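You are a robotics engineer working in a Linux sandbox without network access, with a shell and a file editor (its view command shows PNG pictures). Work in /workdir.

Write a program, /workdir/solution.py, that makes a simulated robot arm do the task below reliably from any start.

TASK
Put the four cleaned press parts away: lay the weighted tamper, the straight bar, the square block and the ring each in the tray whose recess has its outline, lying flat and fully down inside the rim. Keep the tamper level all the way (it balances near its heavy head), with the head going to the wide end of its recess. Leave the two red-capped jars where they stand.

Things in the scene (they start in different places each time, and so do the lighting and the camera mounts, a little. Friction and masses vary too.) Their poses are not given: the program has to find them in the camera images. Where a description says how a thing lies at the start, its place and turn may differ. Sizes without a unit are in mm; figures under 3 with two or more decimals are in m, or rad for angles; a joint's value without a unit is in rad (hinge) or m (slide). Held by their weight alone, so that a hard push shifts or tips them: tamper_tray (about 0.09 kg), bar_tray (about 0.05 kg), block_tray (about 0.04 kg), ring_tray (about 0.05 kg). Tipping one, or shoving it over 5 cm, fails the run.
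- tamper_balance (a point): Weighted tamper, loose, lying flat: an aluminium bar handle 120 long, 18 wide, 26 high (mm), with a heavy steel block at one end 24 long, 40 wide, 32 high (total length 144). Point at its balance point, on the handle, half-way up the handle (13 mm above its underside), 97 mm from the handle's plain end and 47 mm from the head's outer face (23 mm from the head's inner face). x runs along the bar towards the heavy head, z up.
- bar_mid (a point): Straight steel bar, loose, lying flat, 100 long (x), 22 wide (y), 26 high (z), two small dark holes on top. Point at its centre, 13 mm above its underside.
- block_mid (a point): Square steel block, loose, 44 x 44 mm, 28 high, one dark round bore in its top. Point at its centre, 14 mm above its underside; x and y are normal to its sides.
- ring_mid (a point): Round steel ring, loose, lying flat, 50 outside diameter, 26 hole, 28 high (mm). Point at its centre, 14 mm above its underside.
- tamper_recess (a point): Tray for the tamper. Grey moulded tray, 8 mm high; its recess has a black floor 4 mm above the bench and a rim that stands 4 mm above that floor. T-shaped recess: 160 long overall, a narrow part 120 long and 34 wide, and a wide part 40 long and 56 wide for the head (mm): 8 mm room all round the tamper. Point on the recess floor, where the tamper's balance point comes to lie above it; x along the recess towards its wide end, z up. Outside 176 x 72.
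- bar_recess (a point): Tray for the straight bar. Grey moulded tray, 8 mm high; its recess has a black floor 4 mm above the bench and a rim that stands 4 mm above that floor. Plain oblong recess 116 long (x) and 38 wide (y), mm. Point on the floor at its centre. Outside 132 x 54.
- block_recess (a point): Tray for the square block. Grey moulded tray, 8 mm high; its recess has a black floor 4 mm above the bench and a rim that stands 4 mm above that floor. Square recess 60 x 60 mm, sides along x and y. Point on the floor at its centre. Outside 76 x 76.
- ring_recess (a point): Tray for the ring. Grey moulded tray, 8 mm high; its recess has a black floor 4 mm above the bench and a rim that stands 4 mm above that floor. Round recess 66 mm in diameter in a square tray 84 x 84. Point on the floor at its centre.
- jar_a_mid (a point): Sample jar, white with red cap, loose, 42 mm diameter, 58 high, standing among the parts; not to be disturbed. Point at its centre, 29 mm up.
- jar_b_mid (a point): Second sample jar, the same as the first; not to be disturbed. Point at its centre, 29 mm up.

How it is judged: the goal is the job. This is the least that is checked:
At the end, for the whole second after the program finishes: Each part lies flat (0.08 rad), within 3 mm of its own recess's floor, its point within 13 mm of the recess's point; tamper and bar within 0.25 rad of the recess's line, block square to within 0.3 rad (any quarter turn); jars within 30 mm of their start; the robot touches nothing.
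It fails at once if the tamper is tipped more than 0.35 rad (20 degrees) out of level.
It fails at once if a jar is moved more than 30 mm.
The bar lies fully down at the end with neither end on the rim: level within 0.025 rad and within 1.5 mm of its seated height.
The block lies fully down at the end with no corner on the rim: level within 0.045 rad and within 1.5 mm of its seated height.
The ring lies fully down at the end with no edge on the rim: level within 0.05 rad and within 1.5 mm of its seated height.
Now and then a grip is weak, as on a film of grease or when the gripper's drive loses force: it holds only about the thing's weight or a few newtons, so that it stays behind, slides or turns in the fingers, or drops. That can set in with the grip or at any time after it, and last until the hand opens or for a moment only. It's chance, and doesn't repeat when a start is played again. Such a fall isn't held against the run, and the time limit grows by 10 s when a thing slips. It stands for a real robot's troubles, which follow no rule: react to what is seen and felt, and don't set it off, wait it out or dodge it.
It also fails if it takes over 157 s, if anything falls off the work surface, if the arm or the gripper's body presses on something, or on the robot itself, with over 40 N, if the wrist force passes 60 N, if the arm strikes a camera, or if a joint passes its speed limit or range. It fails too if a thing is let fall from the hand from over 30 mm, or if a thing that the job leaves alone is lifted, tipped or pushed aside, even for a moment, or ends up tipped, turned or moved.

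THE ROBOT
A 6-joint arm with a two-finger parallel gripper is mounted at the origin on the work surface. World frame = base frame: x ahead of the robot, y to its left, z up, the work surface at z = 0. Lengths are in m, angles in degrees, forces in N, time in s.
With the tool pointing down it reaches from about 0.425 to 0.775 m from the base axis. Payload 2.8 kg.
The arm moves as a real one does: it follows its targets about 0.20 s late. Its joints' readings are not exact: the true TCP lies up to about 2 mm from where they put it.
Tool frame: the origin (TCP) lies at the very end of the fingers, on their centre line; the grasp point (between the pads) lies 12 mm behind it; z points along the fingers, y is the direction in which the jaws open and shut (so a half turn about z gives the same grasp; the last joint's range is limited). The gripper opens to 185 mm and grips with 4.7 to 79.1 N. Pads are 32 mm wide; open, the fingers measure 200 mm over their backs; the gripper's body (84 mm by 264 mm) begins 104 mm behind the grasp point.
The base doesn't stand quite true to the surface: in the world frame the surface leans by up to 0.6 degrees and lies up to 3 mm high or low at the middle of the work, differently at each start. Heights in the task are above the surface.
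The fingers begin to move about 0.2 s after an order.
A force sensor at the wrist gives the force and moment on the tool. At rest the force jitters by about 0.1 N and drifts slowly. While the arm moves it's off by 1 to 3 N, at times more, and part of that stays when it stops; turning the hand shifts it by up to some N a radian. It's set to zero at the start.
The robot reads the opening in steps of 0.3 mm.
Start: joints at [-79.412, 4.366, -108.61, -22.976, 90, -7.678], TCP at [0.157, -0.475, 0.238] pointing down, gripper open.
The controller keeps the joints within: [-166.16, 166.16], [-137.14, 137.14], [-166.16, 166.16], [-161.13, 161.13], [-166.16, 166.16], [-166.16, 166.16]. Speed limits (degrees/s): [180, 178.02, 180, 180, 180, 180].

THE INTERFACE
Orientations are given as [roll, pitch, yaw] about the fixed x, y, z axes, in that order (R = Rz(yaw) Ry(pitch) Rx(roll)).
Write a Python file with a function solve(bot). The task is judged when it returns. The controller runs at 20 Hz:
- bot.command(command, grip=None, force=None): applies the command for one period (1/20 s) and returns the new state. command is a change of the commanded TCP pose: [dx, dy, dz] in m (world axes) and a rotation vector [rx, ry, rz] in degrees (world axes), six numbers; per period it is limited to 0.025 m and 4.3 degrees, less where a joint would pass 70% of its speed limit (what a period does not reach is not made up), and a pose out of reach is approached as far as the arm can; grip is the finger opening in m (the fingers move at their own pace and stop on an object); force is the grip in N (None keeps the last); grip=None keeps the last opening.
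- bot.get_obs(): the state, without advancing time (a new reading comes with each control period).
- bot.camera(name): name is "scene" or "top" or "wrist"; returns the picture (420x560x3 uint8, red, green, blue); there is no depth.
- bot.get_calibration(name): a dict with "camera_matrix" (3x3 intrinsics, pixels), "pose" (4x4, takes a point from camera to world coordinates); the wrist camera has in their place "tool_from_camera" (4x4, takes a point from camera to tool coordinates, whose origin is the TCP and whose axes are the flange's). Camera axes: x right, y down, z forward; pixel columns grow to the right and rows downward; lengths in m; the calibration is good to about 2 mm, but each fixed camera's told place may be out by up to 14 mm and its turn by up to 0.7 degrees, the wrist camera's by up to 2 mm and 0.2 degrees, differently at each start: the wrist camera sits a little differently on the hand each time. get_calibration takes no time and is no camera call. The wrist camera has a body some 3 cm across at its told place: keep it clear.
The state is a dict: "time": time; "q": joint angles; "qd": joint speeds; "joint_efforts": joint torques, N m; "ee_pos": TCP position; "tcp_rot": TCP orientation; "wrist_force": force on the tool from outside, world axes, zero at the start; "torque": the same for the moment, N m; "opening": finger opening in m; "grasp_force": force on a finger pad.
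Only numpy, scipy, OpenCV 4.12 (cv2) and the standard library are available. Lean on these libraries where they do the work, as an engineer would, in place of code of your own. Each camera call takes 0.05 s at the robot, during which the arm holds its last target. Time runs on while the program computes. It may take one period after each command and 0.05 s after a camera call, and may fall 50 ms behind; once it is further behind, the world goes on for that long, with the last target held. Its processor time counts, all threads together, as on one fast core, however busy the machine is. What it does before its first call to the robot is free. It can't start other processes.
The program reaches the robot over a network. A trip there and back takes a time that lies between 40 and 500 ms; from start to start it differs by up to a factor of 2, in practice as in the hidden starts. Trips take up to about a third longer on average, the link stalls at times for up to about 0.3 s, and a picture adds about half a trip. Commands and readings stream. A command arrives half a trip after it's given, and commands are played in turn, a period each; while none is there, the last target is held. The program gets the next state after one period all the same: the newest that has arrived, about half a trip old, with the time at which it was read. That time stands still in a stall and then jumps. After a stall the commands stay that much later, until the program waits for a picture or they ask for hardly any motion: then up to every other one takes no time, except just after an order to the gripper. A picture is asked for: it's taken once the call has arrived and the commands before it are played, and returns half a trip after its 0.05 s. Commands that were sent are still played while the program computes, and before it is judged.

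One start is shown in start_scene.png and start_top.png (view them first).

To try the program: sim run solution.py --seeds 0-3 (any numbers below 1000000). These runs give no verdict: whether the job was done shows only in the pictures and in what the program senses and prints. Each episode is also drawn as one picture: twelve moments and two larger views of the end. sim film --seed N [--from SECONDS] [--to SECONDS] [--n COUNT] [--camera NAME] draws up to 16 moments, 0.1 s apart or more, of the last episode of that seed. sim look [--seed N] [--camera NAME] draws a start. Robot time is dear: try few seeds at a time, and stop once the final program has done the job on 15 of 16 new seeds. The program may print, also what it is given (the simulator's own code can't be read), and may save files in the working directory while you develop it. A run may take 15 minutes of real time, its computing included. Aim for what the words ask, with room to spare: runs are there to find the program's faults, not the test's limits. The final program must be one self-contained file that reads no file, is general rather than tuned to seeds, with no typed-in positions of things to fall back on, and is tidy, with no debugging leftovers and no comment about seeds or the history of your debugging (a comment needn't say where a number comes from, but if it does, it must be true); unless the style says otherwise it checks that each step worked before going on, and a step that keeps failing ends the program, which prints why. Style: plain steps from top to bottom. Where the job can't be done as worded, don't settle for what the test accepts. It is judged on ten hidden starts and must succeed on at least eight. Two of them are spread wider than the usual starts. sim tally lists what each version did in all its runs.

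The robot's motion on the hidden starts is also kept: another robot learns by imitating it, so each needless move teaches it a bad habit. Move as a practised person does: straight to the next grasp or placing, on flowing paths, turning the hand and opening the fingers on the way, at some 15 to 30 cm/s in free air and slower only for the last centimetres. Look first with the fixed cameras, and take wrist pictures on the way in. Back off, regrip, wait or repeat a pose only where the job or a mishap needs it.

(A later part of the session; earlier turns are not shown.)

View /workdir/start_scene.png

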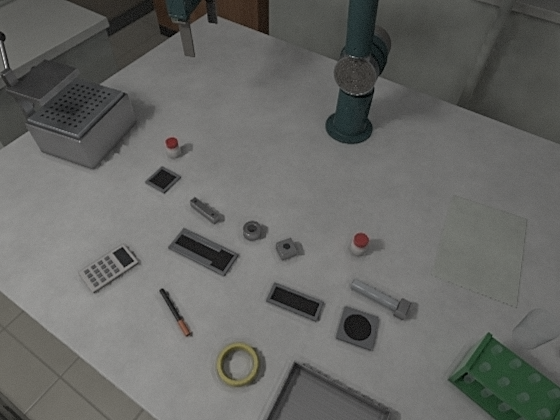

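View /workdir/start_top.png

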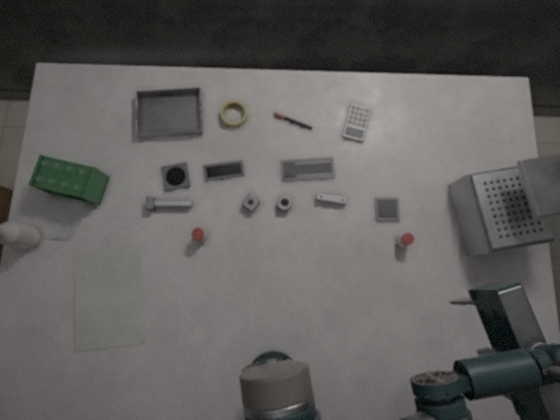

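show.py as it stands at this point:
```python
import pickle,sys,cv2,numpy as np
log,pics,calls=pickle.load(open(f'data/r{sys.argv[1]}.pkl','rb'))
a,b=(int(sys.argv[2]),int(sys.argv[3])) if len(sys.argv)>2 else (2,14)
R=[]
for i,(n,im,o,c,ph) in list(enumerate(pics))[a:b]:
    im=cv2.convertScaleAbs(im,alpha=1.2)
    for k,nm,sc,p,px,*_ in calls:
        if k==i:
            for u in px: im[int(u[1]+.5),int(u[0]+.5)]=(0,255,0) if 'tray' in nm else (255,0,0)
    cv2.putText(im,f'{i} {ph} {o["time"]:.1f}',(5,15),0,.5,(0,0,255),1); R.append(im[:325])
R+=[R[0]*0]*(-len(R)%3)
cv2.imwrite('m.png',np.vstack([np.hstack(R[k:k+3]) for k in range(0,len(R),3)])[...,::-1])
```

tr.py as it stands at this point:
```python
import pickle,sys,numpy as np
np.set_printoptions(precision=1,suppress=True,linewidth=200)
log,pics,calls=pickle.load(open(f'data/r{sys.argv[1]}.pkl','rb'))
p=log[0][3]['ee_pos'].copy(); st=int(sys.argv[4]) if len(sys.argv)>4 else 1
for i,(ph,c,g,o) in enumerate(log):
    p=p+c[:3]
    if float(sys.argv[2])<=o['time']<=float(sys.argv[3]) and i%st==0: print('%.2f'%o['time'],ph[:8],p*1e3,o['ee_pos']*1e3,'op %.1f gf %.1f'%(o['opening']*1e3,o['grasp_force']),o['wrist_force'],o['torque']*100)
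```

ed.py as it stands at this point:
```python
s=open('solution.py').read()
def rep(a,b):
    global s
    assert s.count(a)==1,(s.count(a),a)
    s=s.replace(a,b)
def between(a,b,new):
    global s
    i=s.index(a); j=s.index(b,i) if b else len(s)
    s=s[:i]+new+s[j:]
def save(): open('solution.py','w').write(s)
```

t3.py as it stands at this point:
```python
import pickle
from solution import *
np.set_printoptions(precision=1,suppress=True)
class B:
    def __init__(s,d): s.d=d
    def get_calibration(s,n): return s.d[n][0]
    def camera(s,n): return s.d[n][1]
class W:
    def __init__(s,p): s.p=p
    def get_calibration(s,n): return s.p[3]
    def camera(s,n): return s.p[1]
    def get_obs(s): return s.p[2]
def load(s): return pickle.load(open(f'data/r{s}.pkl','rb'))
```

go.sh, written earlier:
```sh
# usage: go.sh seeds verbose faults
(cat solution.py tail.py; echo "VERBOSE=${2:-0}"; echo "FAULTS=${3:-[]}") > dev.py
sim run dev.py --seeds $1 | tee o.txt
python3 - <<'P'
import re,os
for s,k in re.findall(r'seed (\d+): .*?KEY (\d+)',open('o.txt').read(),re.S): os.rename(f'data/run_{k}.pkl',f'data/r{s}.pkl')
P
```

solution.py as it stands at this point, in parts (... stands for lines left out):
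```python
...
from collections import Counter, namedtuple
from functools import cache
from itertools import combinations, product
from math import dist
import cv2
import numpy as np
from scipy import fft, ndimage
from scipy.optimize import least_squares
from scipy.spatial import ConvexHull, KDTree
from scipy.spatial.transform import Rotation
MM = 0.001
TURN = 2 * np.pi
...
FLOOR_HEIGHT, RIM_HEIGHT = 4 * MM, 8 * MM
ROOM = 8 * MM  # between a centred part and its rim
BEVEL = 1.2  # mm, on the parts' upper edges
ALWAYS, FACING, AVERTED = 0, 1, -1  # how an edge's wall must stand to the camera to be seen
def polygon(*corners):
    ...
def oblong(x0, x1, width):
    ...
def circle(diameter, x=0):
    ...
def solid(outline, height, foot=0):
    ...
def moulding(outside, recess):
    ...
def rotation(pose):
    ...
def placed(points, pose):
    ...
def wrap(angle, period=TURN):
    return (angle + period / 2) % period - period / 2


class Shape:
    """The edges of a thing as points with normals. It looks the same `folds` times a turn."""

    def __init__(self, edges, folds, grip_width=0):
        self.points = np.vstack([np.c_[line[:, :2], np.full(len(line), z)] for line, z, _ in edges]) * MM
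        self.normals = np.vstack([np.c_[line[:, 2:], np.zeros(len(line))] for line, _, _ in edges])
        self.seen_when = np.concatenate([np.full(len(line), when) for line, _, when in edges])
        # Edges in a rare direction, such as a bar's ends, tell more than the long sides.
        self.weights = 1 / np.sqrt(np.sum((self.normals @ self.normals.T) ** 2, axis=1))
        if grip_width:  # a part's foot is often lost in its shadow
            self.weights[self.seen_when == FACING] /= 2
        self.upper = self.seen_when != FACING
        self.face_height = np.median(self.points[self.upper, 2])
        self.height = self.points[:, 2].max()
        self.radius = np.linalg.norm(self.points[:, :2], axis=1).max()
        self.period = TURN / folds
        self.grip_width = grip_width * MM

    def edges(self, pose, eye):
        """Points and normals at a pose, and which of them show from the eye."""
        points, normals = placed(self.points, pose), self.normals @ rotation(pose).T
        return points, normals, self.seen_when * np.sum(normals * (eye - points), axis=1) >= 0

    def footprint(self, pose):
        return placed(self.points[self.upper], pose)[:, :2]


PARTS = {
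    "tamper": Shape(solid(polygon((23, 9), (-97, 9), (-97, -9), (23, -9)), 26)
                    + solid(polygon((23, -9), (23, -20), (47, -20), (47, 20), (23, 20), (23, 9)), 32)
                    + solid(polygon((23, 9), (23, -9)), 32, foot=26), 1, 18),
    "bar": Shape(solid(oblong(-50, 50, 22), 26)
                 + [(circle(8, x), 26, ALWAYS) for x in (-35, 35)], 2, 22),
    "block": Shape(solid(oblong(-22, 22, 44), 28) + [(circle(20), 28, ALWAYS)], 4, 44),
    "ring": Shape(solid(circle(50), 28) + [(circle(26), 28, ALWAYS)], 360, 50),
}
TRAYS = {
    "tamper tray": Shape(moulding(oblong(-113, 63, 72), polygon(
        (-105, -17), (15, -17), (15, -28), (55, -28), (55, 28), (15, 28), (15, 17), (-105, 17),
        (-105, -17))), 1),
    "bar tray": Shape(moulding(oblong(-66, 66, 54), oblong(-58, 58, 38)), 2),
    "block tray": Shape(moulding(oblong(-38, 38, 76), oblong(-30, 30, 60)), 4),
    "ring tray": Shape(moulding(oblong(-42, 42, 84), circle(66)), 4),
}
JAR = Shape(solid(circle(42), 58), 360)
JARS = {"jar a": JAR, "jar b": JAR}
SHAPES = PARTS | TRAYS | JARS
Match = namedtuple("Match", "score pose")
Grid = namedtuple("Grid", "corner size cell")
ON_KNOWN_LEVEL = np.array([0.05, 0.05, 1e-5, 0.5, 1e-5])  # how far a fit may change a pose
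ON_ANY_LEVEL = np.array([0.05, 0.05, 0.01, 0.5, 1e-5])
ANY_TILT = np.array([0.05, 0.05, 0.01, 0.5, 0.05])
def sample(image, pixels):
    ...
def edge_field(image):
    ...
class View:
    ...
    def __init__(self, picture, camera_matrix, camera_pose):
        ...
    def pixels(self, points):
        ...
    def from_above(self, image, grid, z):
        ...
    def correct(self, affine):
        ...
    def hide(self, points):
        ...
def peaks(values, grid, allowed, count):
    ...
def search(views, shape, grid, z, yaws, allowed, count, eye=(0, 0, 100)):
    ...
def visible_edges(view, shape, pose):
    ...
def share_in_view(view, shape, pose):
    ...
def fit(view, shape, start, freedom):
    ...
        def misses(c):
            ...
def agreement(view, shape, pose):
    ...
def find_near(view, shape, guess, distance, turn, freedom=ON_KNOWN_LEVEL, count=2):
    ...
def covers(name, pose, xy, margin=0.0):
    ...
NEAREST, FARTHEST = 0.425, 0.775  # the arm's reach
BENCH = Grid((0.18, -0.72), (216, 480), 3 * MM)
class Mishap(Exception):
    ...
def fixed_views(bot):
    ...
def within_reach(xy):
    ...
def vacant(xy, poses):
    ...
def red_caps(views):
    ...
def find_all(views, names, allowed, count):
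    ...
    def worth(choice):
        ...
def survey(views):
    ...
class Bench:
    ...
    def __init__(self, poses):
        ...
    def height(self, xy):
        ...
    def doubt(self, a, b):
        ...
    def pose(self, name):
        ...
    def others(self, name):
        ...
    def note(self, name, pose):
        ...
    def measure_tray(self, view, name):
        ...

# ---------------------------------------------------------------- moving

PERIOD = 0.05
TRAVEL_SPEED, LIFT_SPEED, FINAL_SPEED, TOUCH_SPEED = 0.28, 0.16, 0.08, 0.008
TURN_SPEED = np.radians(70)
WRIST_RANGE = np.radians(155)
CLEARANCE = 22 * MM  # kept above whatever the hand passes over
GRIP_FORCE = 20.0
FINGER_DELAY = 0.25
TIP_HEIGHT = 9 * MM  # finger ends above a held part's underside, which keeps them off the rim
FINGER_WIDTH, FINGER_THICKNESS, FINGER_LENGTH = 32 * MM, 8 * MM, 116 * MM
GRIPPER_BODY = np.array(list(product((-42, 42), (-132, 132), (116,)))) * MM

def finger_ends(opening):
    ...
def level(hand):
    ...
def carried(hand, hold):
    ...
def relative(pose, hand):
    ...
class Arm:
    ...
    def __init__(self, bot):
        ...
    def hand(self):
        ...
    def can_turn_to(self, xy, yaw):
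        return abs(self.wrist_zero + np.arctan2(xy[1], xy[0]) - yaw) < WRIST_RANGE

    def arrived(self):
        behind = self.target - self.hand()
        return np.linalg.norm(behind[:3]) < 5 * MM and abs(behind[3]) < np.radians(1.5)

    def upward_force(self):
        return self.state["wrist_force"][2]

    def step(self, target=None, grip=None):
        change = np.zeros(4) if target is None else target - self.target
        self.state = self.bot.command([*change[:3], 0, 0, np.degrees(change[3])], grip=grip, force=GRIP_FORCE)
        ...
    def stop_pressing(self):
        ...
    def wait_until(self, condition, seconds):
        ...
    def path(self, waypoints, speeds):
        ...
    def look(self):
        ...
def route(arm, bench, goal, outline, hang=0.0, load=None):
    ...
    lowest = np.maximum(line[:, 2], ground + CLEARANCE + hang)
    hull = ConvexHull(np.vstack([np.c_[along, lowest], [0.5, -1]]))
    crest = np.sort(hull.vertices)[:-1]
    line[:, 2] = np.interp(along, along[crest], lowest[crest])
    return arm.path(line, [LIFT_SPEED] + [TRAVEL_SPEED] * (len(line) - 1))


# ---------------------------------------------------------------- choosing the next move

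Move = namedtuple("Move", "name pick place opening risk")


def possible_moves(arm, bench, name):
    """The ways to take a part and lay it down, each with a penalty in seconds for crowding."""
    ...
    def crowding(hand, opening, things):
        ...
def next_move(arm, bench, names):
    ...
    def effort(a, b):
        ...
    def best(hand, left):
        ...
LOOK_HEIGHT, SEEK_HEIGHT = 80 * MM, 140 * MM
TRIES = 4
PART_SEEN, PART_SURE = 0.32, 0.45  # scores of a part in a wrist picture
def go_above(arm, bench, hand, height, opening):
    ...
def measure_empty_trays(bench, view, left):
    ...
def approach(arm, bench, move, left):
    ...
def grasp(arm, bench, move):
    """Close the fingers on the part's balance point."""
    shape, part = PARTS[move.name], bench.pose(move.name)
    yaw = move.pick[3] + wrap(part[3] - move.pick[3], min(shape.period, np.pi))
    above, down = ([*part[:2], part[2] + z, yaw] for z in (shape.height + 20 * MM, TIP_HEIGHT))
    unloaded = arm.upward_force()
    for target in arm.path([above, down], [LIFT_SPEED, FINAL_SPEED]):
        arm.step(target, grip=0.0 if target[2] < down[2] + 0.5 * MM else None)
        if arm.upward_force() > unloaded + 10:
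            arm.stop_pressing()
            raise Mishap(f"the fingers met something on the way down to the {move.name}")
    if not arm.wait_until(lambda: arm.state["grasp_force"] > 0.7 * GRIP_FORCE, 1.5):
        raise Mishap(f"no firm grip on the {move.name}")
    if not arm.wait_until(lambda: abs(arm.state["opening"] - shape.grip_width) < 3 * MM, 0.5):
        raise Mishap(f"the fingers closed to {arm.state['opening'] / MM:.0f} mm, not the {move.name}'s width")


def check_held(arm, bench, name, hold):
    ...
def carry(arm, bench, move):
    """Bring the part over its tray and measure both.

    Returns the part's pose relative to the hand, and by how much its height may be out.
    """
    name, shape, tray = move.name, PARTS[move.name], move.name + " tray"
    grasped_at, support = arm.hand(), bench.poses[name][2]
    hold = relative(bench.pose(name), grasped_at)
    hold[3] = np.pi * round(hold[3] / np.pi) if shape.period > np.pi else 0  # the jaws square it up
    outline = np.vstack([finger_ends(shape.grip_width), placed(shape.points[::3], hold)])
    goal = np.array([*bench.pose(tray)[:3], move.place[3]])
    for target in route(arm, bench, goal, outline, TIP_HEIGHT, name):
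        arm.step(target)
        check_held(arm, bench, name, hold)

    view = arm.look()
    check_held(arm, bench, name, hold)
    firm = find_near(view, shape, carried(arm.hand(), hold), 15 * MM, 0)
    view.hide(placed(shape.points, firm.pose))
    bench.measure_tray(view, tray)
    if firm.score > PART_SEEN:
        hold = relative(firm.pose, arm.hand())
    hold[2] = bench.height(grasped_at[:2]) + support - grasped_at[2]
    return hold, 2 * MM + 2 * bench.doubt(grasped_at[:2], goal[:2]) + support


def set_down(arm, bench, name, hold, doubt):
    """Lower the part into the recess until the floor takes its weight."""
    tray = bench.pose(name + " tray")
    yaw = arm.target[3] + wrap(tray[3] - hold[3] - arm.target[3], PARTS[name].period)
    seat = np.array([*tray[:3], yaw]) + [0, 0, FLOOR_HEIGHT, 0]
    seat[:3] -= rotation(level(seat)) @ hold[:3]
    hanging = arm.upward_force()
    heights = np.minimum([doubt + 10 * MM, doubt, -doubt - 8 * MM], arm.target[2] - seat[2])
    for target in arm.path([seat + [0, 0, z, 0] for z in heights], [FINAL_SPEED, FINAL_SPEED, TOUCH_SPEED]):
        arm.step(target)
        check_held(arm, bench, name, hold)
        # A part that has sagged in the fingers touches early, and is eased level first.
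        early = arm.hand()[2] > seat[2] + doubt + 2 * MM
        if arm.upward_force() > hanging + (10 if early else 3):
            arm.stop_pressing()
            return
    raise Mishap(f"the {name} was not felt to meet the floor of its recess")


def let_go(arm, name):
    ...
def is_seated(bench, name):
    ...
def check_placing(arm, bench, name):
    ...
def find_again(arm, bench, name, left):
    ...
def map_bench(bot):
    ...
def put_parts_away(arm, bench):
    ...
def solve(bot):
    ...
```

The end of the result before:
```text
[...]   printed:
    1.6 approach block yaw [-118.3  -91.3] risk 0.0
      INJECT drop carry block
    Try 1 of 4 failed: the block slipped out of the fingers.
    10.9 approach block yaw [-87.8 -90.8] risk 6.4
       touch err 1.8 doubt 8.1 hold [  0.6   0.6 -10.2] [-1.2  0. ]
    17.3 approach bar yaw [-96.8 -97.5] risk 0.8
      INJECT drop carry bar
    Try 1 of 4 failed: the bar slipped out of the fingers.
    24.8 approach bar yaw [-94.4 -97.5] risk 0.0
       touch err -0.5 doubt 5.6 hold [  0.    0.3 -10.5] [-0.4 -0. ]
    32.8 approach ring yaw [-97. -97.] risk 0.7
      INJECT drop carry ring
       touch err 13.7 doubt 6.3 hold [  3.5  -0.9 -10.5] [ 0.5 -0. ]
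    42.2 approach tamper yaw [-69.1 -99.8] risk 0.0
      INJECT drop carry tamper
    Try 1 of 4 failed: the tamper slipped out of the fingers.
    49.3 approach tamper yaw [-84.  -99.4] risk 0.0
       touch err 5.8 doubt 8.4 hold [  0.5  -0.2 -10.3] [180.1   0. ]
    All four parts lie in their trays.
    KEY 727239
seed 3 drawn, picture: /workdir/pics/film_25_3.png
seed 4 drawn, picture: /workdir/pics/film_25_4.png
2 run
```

```bash
cd /workdir; python3 show.py 3 2 11; cp m.png m2.png; python3 show.py 4 2 20; python3 tr.py 3 21.3 23.5 2;  python3 tr.py 4 39.5 42 2
```

View /workdir/m2.png

View /workdir/m.png

```text
21.32 carry ta [338.9 346.9   8.6] [339.3 346.6   9.2] op 17.8 gf 20.0 [-1.3 -0.6  2.7] [-13.6  21.7   0.7]
21.43 carry ta [338.9 346.8  13.5] [339.4 346.7   9.2] op 17.8 gf 20.0 [-1.7 -0.8  4.6] [-21.4  29.1   0.4]
21.55 carry ta [340.3 345.2  23.9] [339.4 346.7   9.2] op 17.8 gf 20.0 [-1.9 -1.   5.8] [-24.   33.6   0.3]
21.64 carry ta [346.4 337.6  35.7] [339.4 346.7   9.2] op 17.8 gf 20.0 [-1.9 -1.1  5.8] [-23.8  34.3  -0.1]
21.74 carry ta [358.9 322.3  45. ] [338.1 345.7   9.4] op 17.8 gf 20.0 [-0.2  0.  -5.2] [-0.7 -0.7 -0.6]
21.84 carry ta [375.3 302.1  52.2] [336.3 344.2  14.6] op 17.8 gf 20.0 [-1.3  0.9 -4.7] [14.3 10.  -0.3]
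21.94 carry ta [392.4 281.   59. ] [338.1 340.4  24.3] op 17.8 gf 20.0 [-2.   1.6 -4. ] [16.1 14.3 -0.6]
22.02 carry ta [409.6 260.   65.9] [343.5 334.1  32. ] op 17.8 gf 20.0 [-1.6  2.  -4.3] [17.7 12.3  0.2]
22.15 carry ta [426.7 238.9  72.7] [360.3 315.1  44.1] op 17.8 gf 20.0 [-0.7  0.3 -4.1] [11.6  3.4  0.3]
22.25 carry ta [443.8 217.8  79.2] [375.9 296.3  51.3] op 17.8 gf 20.0 [-1.3  0.9 -3.6] [ 5.7 -0.3  0.7]
22.35 carry ta [461.1 196.6  84.3] [392.4 276.2  58.1] op 17.8 gf 20.0 [-1.4  1.6 -3.6] [ 4.5 -1.6  0.3]
22.45 carry ta [478.6 175.1  86.8] [409.4 255.7  64.9] op 17.8 gf 20.0 [-0.8 -0.1 -3. ] [ 3.5 -1.9 -0.4]
22.52 carry ta [496.1 153.5  86.5] [422.3 240.2  69.8] op 17.8 gf 20.0 [ 0.3 -0.3 -3.2] [ 2.7 -1.6  0.6]
22.65 carry ta [513.7 131.9  84. ] [444.5 214.4  77.8] op 19.3 gf 0.0 [0.5 0.5 1.7] [ 1.6 -1.8  0.2]
22.73 carry ta [531.2 110.4  80.1] [458.  198.8  81.7] op 19.7 gf 0.0 [ 0.5  0.1 -0.3] [0.4 1.2 0.2]
22.82 carry ta [548.6  89.   75.7] [476.5 177.8  86.3] op 9.7 gf 0.0 [-0.2 -0.7  0.8] [ 2.  -1.  -0.2]
22.95 let_go t [548.6  89.   75.7] [498.7 151.2  86.6] op 0.6 gf 0.0 [-0.2 -0.5  1.5] [1.5 0.6 0.4]
23.03 let_go t [548.6  89.   75.7] [513.2 133.4  84.4] op 0.3 gf 0.0 [0.9 0.  0.2] [ 1.   0.3 -0.1]
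23.13 let_go t [548.6  89.   75.7] [530.  112.7  80.9] op 0.3 gf 0.0 [ 1.6 -1.3 -0. ] [-11.9 -12.2   0.2]
23.23 find_aga [548.   89.7  76.4] [540.4  99.2  78.1] op 0.3 gf 0.0 [ 1.3 -0.8 -0.2] [-10.2  -8.5  -0.1]
23.35 find_aga [543.9  94.7  80.4] [545.3  92.8  77. ] op 15.0 gf 0.0 [ 0.5 -0.7 -0.2] [-4.3 -2.2  0.3]
23.45 find_aga [534.  106.9  89.1] [546.9  90.9  76.9] op 29.0 gf 0.0 [ 0.2  0.1 -0.4] [-1.  -1.4 -0.5]
39.53 carry ri [ 678.2 -198.8   45.2] [647.4 -57.7  65.7] op 48.4 gf 20.0 [-0.1  0.5 -2.1] [ 3.4  0.9 -0.2]
39.65 carry ri [ 680.4 -209.6   40.8] [654.  -89.6  65.6] op 48.4 gf 20.0 [-0.1  1.6 -3. ] [ 2.3  2.8 -1.1]
39.77 carry ri [ 681.  -212.5   39.6] [ 660.7 -121.4   64.8] op 48.4 gf 20.0 [-0.4  2.1 -2.5] [ 2.9  0.8 -0.7]
39.88 carry ri [ 681.  -212.6   39.5] [ 666.9 -150.2   61.4] op 48.4 gf 20.0 [-0.7  1.4 -2.1] [-1.   0.9 -0.5]
39.95 carry ri [ 681.  -212.6   39.5] [ 670.6 -168.8   57.1] op 48.4 gf 20.0 [-0.3  0.4 -2.3] [-5.8 -0.7 -0.1]
40.06 carry ri [ 681.  -212.6   39.5] [ 674.5 -190.8   49.8] op 48.4 gf 20.0 [-1.2  0.2 -3.4] [-13.7  -3.   -0.7]
40.17 carry ri [ 681.  -212.6   39.5] [ 677.2 -205.    44.2] op 48.4 gf 20.0 [-0.5 -0.1 -3.5] [-11.    0.8  -0.7]
40.19 carry ri [ 681.  -212.6   39.5] [ 677.6 -206.1   43.8] op 48.4 gf 20.0 [-0.6  0.1 -3.4] [-10.1  -1.    0.4]
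40.65 set_down [ 681.  -212.6   39.5] [ 681.  -212.4   40.7] op 48.4 gf 20.0 [-0.3  1.2 -2.6] [ 3.2  1.3 -0. ]
40.76 set_down [ 681.2 -212.1   38.4] [ 681.  -212.7   40.5] op 48.4 gf 20.0 [-0.3  1.  -2.5] [2.4 2.1 0.2]
40.87 set_down [ 681.8 -210.9   34.7] [ 681.  -212.9   40.4] op 48.4 gf 20.0 [-0.4  1.  -2.6] [ 4.1  1.4 -0.2]
40.96 set_down [ 682.4 -209.7   28.8] [ 681.  -213.    40.3] op 48.4 gf 20.0 [-0.2  1.  -2.5] [ 1.8  2.3 -0.4]
41.04 set_down [ 682.7 -209.1   23.7] [ 680.9 -212.9   39.8] op 48.4 gf 20.0 [-0.4  1.1 -2.3] [1.8 0.8 0.2]
41.17 set_down [ 682.7 -209.1   21. ] [ 680.4 -212.7   36.7] op 48.4 gf 20.0 [-0.9  1.5 -2.6] [5.3 5.6 0.4]
41.26 set_down [ 682.7 -209.1   19.9] [ 681.4 -213.2   33.6] op 48.4 gf 20.0 [ 0.1  0.8 -2.3] [ 2.5 -0.   0.7]
41.35 set_down [ 682.7 -209.1   19.1] [ 682.3 -213.2   29.6] op 48.4 gf 20.0 [ 0.   0.4 -2.3] [-0.3  1.9 -0.2]
41.47 set_down [ 682.7 -209.1   28.5] [ 685.3 -213.5   29. ] op 48.4 gf 20.1 [-6.8  1.9 23.8] [ 34.  224.6  -0. ]
41.52 let_go r [ 682.7 -209.1   28.5] [ 686.1 -213.6   28.9] op 48.4 gf 20.2 [-7.5  2.  25.4] [ 40.6 236.9  -1. ]
41.67 let_go r [ 682.7 -209.1   28.5] [ 687.2 -213.8   28.6] op 48.4 gf 20.2 [-8.5  2.6 31.1] [ 50.3 239.   -1.9]
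41.76 let_go r [ 682.7 -209.1   28.5] [ 687.1 -213.8   28.8] op 48.4 gf 20.1 [ 2.2 -1.4 16.8] [-52.8 -47.6  -1.1]
41.84 check_pl [ 682.7 -209.1   28.5] [ 686.1 -213.3   28.8] op 48.4 gf 20.0 [ 2.9 -0.1 10.7] [-27.2 -74.2  -1.2]
```

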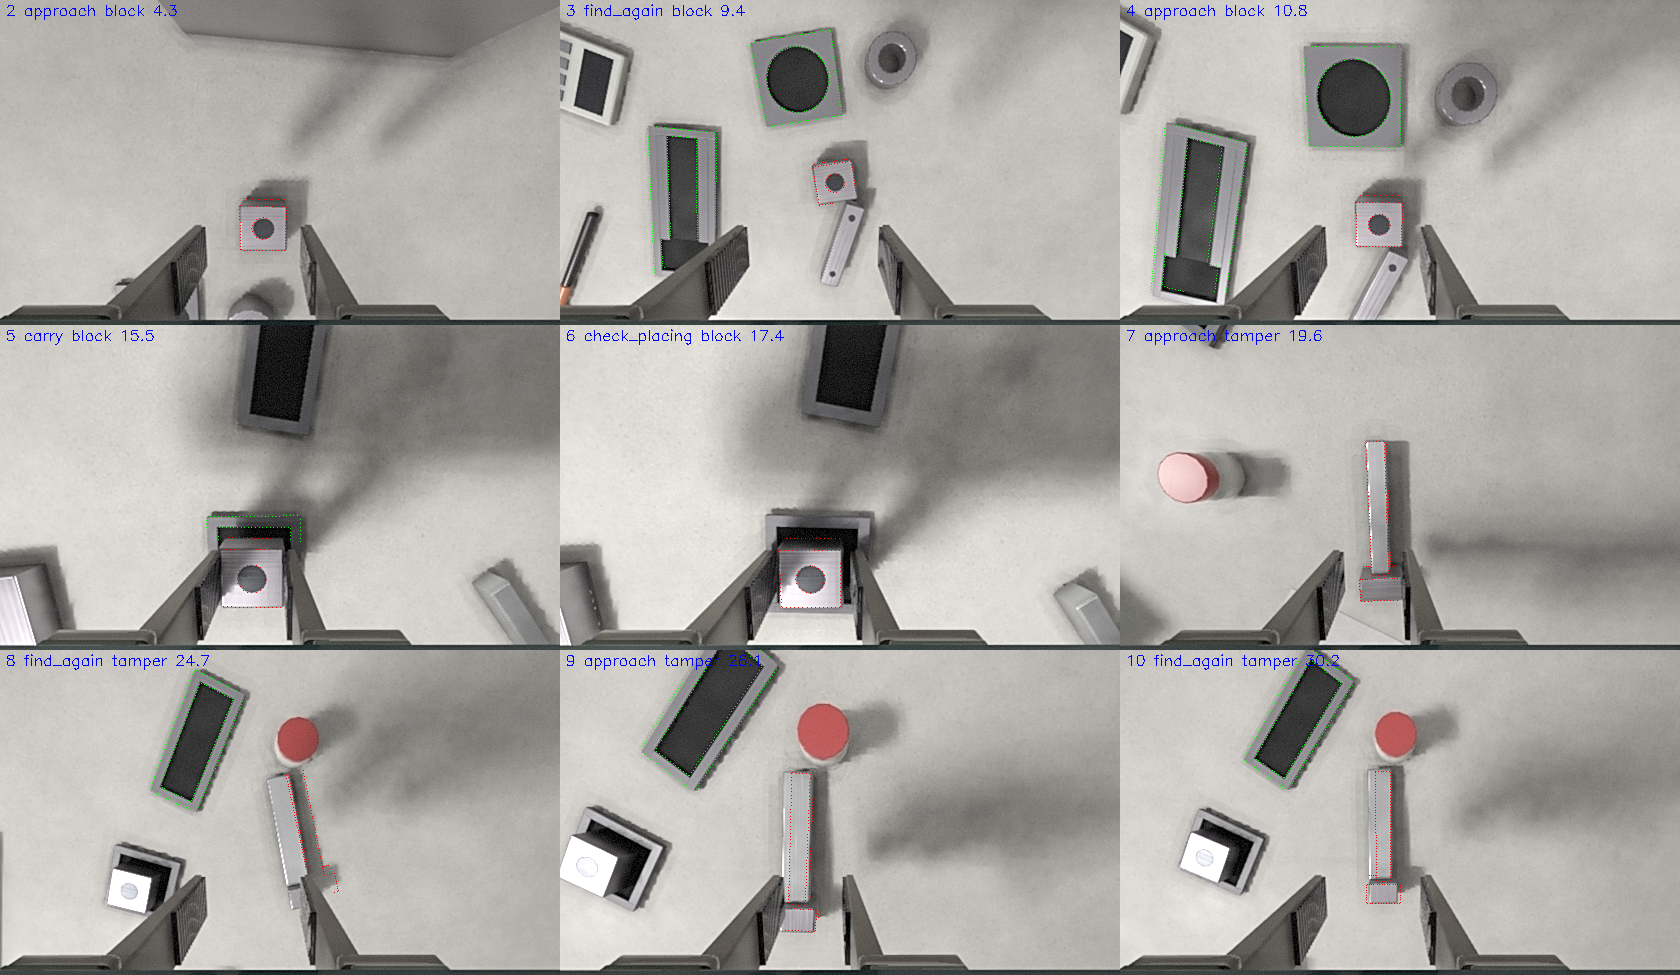

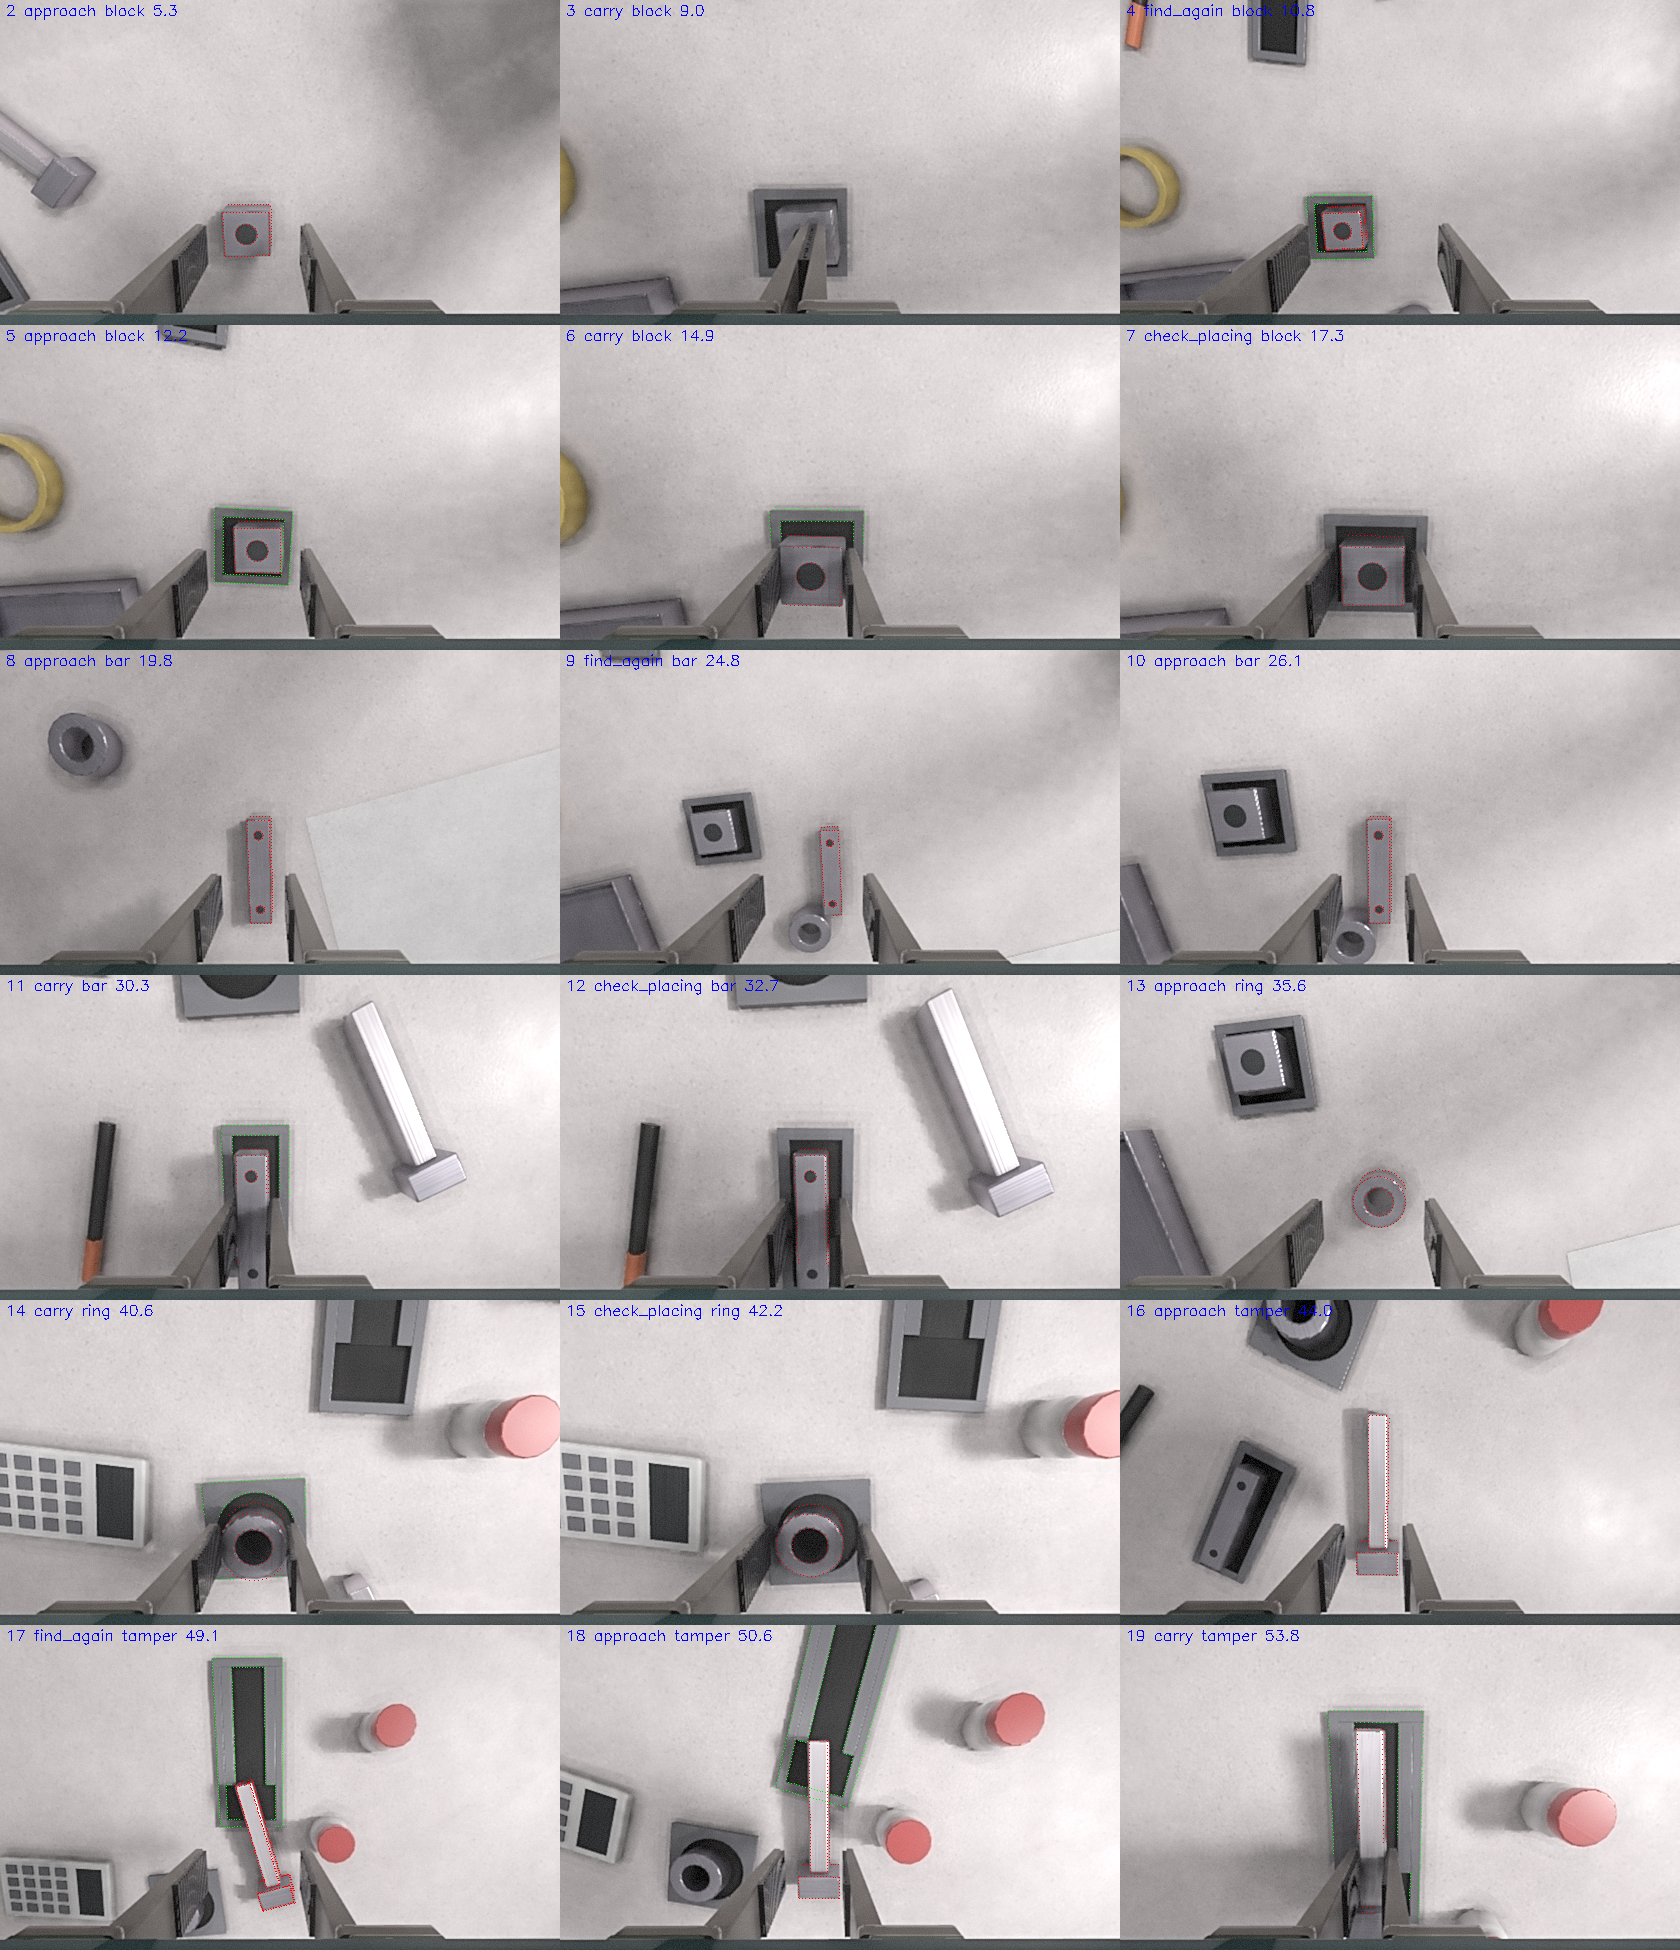

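```bash
cd /workdir; python3 - <<'E'
from ed import *
between('def route','# ---------------------------------------------------------------- choosing','''def route(arm, bench, goal, outline, load=None):
    """Targets that take the hand up and then to the goal, clear of the things on the way.

    The outline is that of the fingers and their load. A load stays low: it curves
    round a jar, where that is hardly longer, rather than pass over it.
    """
    along = np.linspace(0, 1, 30)
    straight = arm.target + along[:, None] * (goal - arm.target)
    sideways = np.outer(np.sin(np.pi * along), [arm.target[1] - goal[1], goal[0] - arm.target[0], 0, 0])
    end_radii = np.linalg.norm(straight[[0, -1], :2], axis=1)
    inner, outer = min(NEAREST + 0.01, *end_radii), max(FARTHEST - 0.07, *end_radii)
    obstacles = [(KDTree(SHAPES[name].footprint(pose)), pose[2] + SHAPES[name].height)
                 for name, pose in bench.others(load).items()]

    def bowed(bow):
        line = straight + bow * sideways
        radius = np.linalg.norm(line[:, :2], axis=1, keepdims=True)
        line[:, :2] *= np.clip(radius, inner, outer) / radius
        swept = np.array([placed(outline, level(hand))[:, :2] for hand in line])
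        ground = bench.height(line[:, :2]) + RIM_HEIGHT
        for footprint, top in obstacles:
            near = np.isfinite(footprint.query(swept, distance_upper_bound=SIDE_CLEARANCE)[0]).any(axis=1)
            ground[near] = np.maximum(ground[near], top)
        lowest = np.maximum(line[:, 2], ground + CLEARANCE + (TIP_HEIGHT if load else 0))
        crest = np.sort(ConvexHull(np.vstack([np.c_[along, lowest], [0.5, -1]])).vertices)[:-1]
        line[:, 2] = np.interp(along, along[crest], lowest[crest])
        return line

    def cost(line):
        return np.linalg.norm(np.diff(line[:, :3], axis=0), axis=1).sum() + 1.2 * line[:, 2].max()

    line = min(map(bowed, np.linspace(-0.24, 0.24, 9) if load else [0]), key=cost)
    return arm.path(line, [LIFT_SPEED] + [TRAVEL_SPEED] * (len(line) - 1))


''')
rep("CLEARANCE = 22 * MM  # kept above whatever the hand passes over","CLEARANCE, SIDE_CLEARANCE = 22 * MM, 30 * MM  # kept above or beside the things that the hand passes")
between('    for target in route(arm, bench, goal, outline, TIP','def set_down','''    slackened = False
    for target in route(arm, bench, goal, outline, name):
        arm.step(target)
        check_held(arm, bench, name, hold)
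        slackened |= not arm.grips_firmly()

    view = arm.look()
    check_held(arm, bench, name, hold)
    score, pose = find_near(view, shape, carried(arm.hand(), hold), 15 * MM, 0)
    view.hide(placed(shape.points, pose))
    bench.measure_tray(view, tray)
    seen = relative(pose, arm.hand())
    may_have_sagged = slackened or score < PART_SEEN or abs(seen[0] - hold[0]) > 3 * MM
    if score >= PART_SEEN:
        hold = seen
    hold[2] = bench.height(grasped_at[:2]) + support - grasped_at[2]
    doubt = 2 * MM + 2 * bench.doubt(grasped_at[:2], goal[:2]) + support
    return hold, doubt + (12 * MM if may_have_sagged else 0)


''')
rep("shape.points[::3]","shape.points[::5]")
rep('''arm.wait_until(lambda: arm.state["grasp_force"] > 0.7 * GRIP_FORCE, 1.5)''',"arm.wait_until(arm.grips_firmly, 1.5)")
rep('''    def upward_force''','''    def grips_firmly(self):
        return self.state["grasp_force"] > 0.7 * GRIP_FORCE

    def upward_force''')
rep("seat[2] + doubt + 2 * MM","seat[2] + 8 * MM")
save()
E
cat > t5.py <<'E'
from t3 import *
for s,k,tn in[(3,3,'tamper tray'),(3,3,'ring tray'),(3,8,'bar tray'),(0,5,'tamper tray'),(9,5,'block tray')]:
    log,pics,calls=load(s); v=Arm(W(pics[k])).look()
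    g=[c[3] for c in calls if c[0]==k and c[1]==tn][0]
    print(tn,{n:round(float(find_near(v,PARTS[n],g,.05,np.pi,count=6).score),2) for n in PARTS})
for s in(3,4): print([(c[1],round(float(c[2]),2)) for c in load(s)[2] if 'find' in load(s)[1][c[0]][4] and c[1] in PARTS])
E
python3 t5.py; bash go.sh 20-23
```

```text
tamper tray {'tamper': 0.52, 'bar': 0.3, 'block': 0.4, 'ring': 0.21}
ring tray {'tamper': 0.34, 'bar': 0.25, 'block': 0.18, 'ring': 0.28}
bar tray {'tamper': 0.35, 'bar': 0.35, 'block': 0.39, 'ring': 0.22}
tamper tray {'tamper': 0.32, 'bar': 0.33, 'block': 0.25, 'ring': 0.19}
block tray {'tamper': 0.2, 'bar': 0.17, 'block': 0.27, 'ring': 0.15}
[('block', 0.58), ('tamper', 0.52), ('tamper', 0.43), ('tamper', 0.44)]
[('block', 0.67), ('block', 0.7), ('bar', 0.55), ('tamper', 0.54), ('tamper', 0.52)]
seed 20: ran (39.64 s, 0.75 s of it while the program computed)
  peaks (forces smoothed over 0.04 s; joint_speed as a share of its limit): {'wrist_N': 20.02, 'joint_speed': 0.4}
  printed:
    1.2 approach block yaw [-50.5 -98.2] risk 0.0
       touch err 0.1 doubt 5.1 hold [ -0.6  -0.1 -10.8] [0.1 0. ]
    10.9 approach tamper yaw [-90.7 -89.6] risk 0.0
       touch err 0.2 doubt 3.7 hold [  0.6   0.1 -11.2] [180.   0.]
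    19.5 approach bar yaw [-81.4 -78.5] risk 0.0
       touch err 0.5 doubt 4.2 hold [ -1.2   0.6 -10.6] [-0.9 -0. ]
    28.8 approach ring yaw [-77.9 -77.9] risk 0.1
       touch err 0.1 doubt 3.2 hold [ -1.5  -0.1 -10.7] [-0.  0.]
    All four parts lie in their trays.
    KEY 688228
seed 21: ran (42.75 s, 1.8 s of it while the program computed)
  peaks (forces smoothed over 0.04 s; joint_speed as a share of its limit): {'wrist_N': 13.3, 'joint_speed': 0.3}
  printed:
    1.9 approach ring yaw [-86.7 -86.7] risk 0.6
       touch err -0.1 doubt 3.2 hold [-2.   0.3 -6.9] [-0. -0.]
    9.6 approach tamper yaw [-73.4 -99.5] risk 0.0
    Try 1 of 4 failed: the tamper slipped out of the fingers.
    15.7 approach tamper yaw [-74.1 -99.5] risk 0.0
       touch err -1.5 doubt 4.7 hold [  1.1  -0.1 -10.8] [180.2   0. ]
    23.3 approach bar yaw [-103.8  -99.1] risk 1.1
       touch err -0.8 doubt 3.4 hold [  0.4   0.3 -10.7] [-0.7 -0. ]
    31.5 approach block yaw [-133.8 -173.8] risk 0.0
       touch err -3.5 doubt 4.9 hold [ -1.    0.  -10.7] [-0.3 -0. ]
    All four parts lie in their trays.
    KEY 362146
seed 22: ran (40.38 s, 0.85 s of it while the program computed)
  peaks (forces smoothed over 0.04 s; joint_speed as a share of its limit): {'wrist_N': 17.3, 'joint_speed': 0.29}
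  printed:
    1.3 approach tamper yaw [-105.5  -86.8] risk 1.0
       touch err -1.9 doubt 7.5 hold [  1.2  -0.1 -11.3] [180.3   0. ]
    11.5 approach bar yaw [-77.3 -82.5] risk 0.0
       touch err 2.5 doubt 5.3 hold [ -0.5   0.  -10.6] [-0.7  0. ]
    20.4 approach ring yaw [-81.5 -81.5] risk 0.0
       touch err -3.9 doubt 6.5 hold [ -2.5  -0.1 -10.3] [0. 0.]
    30.6 approach block yaw [ -73.2 -105. ] risk 0.7
       touch err 2.1 doubt 4.0 hold [  0.6  -0.6 -10.8] [-3.  0.]
    All four parts lie in their trays.
    KEY 90304
seed 23: ran (41.88 s, 1.53 s of it while the program computed)
  peaks (forces smoothed over 0.04 s; joint_speed as a share of its limit): {'wrist_N': 14.71, 'joint_speed': 0.24}
  printed:
    1.5 approach ring yaw [-71.7 -71.7] risk 0.9
       touch err -0.9 doubt 7.0 hold [-1.1  0.1 -6.4] [-0. -0.]
    11.2 approach block yaw [-71.5 -96.2] risk 0.7
       touch err 3.2 doubt 6.7 hold [ -0.2  -0.5 -10.6] [-0.3  0. ]
    22.0 approach bar yaw [-121.1  -96.3] risk 0.5
       touch err -2.3 doubt 6.1 hold [ -0.5   0.2 -10.4] [-0.2 -0. ]
    31.3 approach tamper yaw [-69.1 -99.1] risk 0.5
       touch err 1.2 doubt 4.9 hold [ -0.1  -0.2 -10.5] [179.9   0. ]
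    All four parts lie in their trays.
    KEY 601105
seed 20 drawn, picture: /workdir/pics/film_29_20.png
seed 21 drawn, picture: /workdir/pics/film_29_21.png
seed 22 drawn, picture: /workdir/pics/film_29_22.png
seed 23 drawn, picture: /workdir/pics/film_29_23.png
4 run
```

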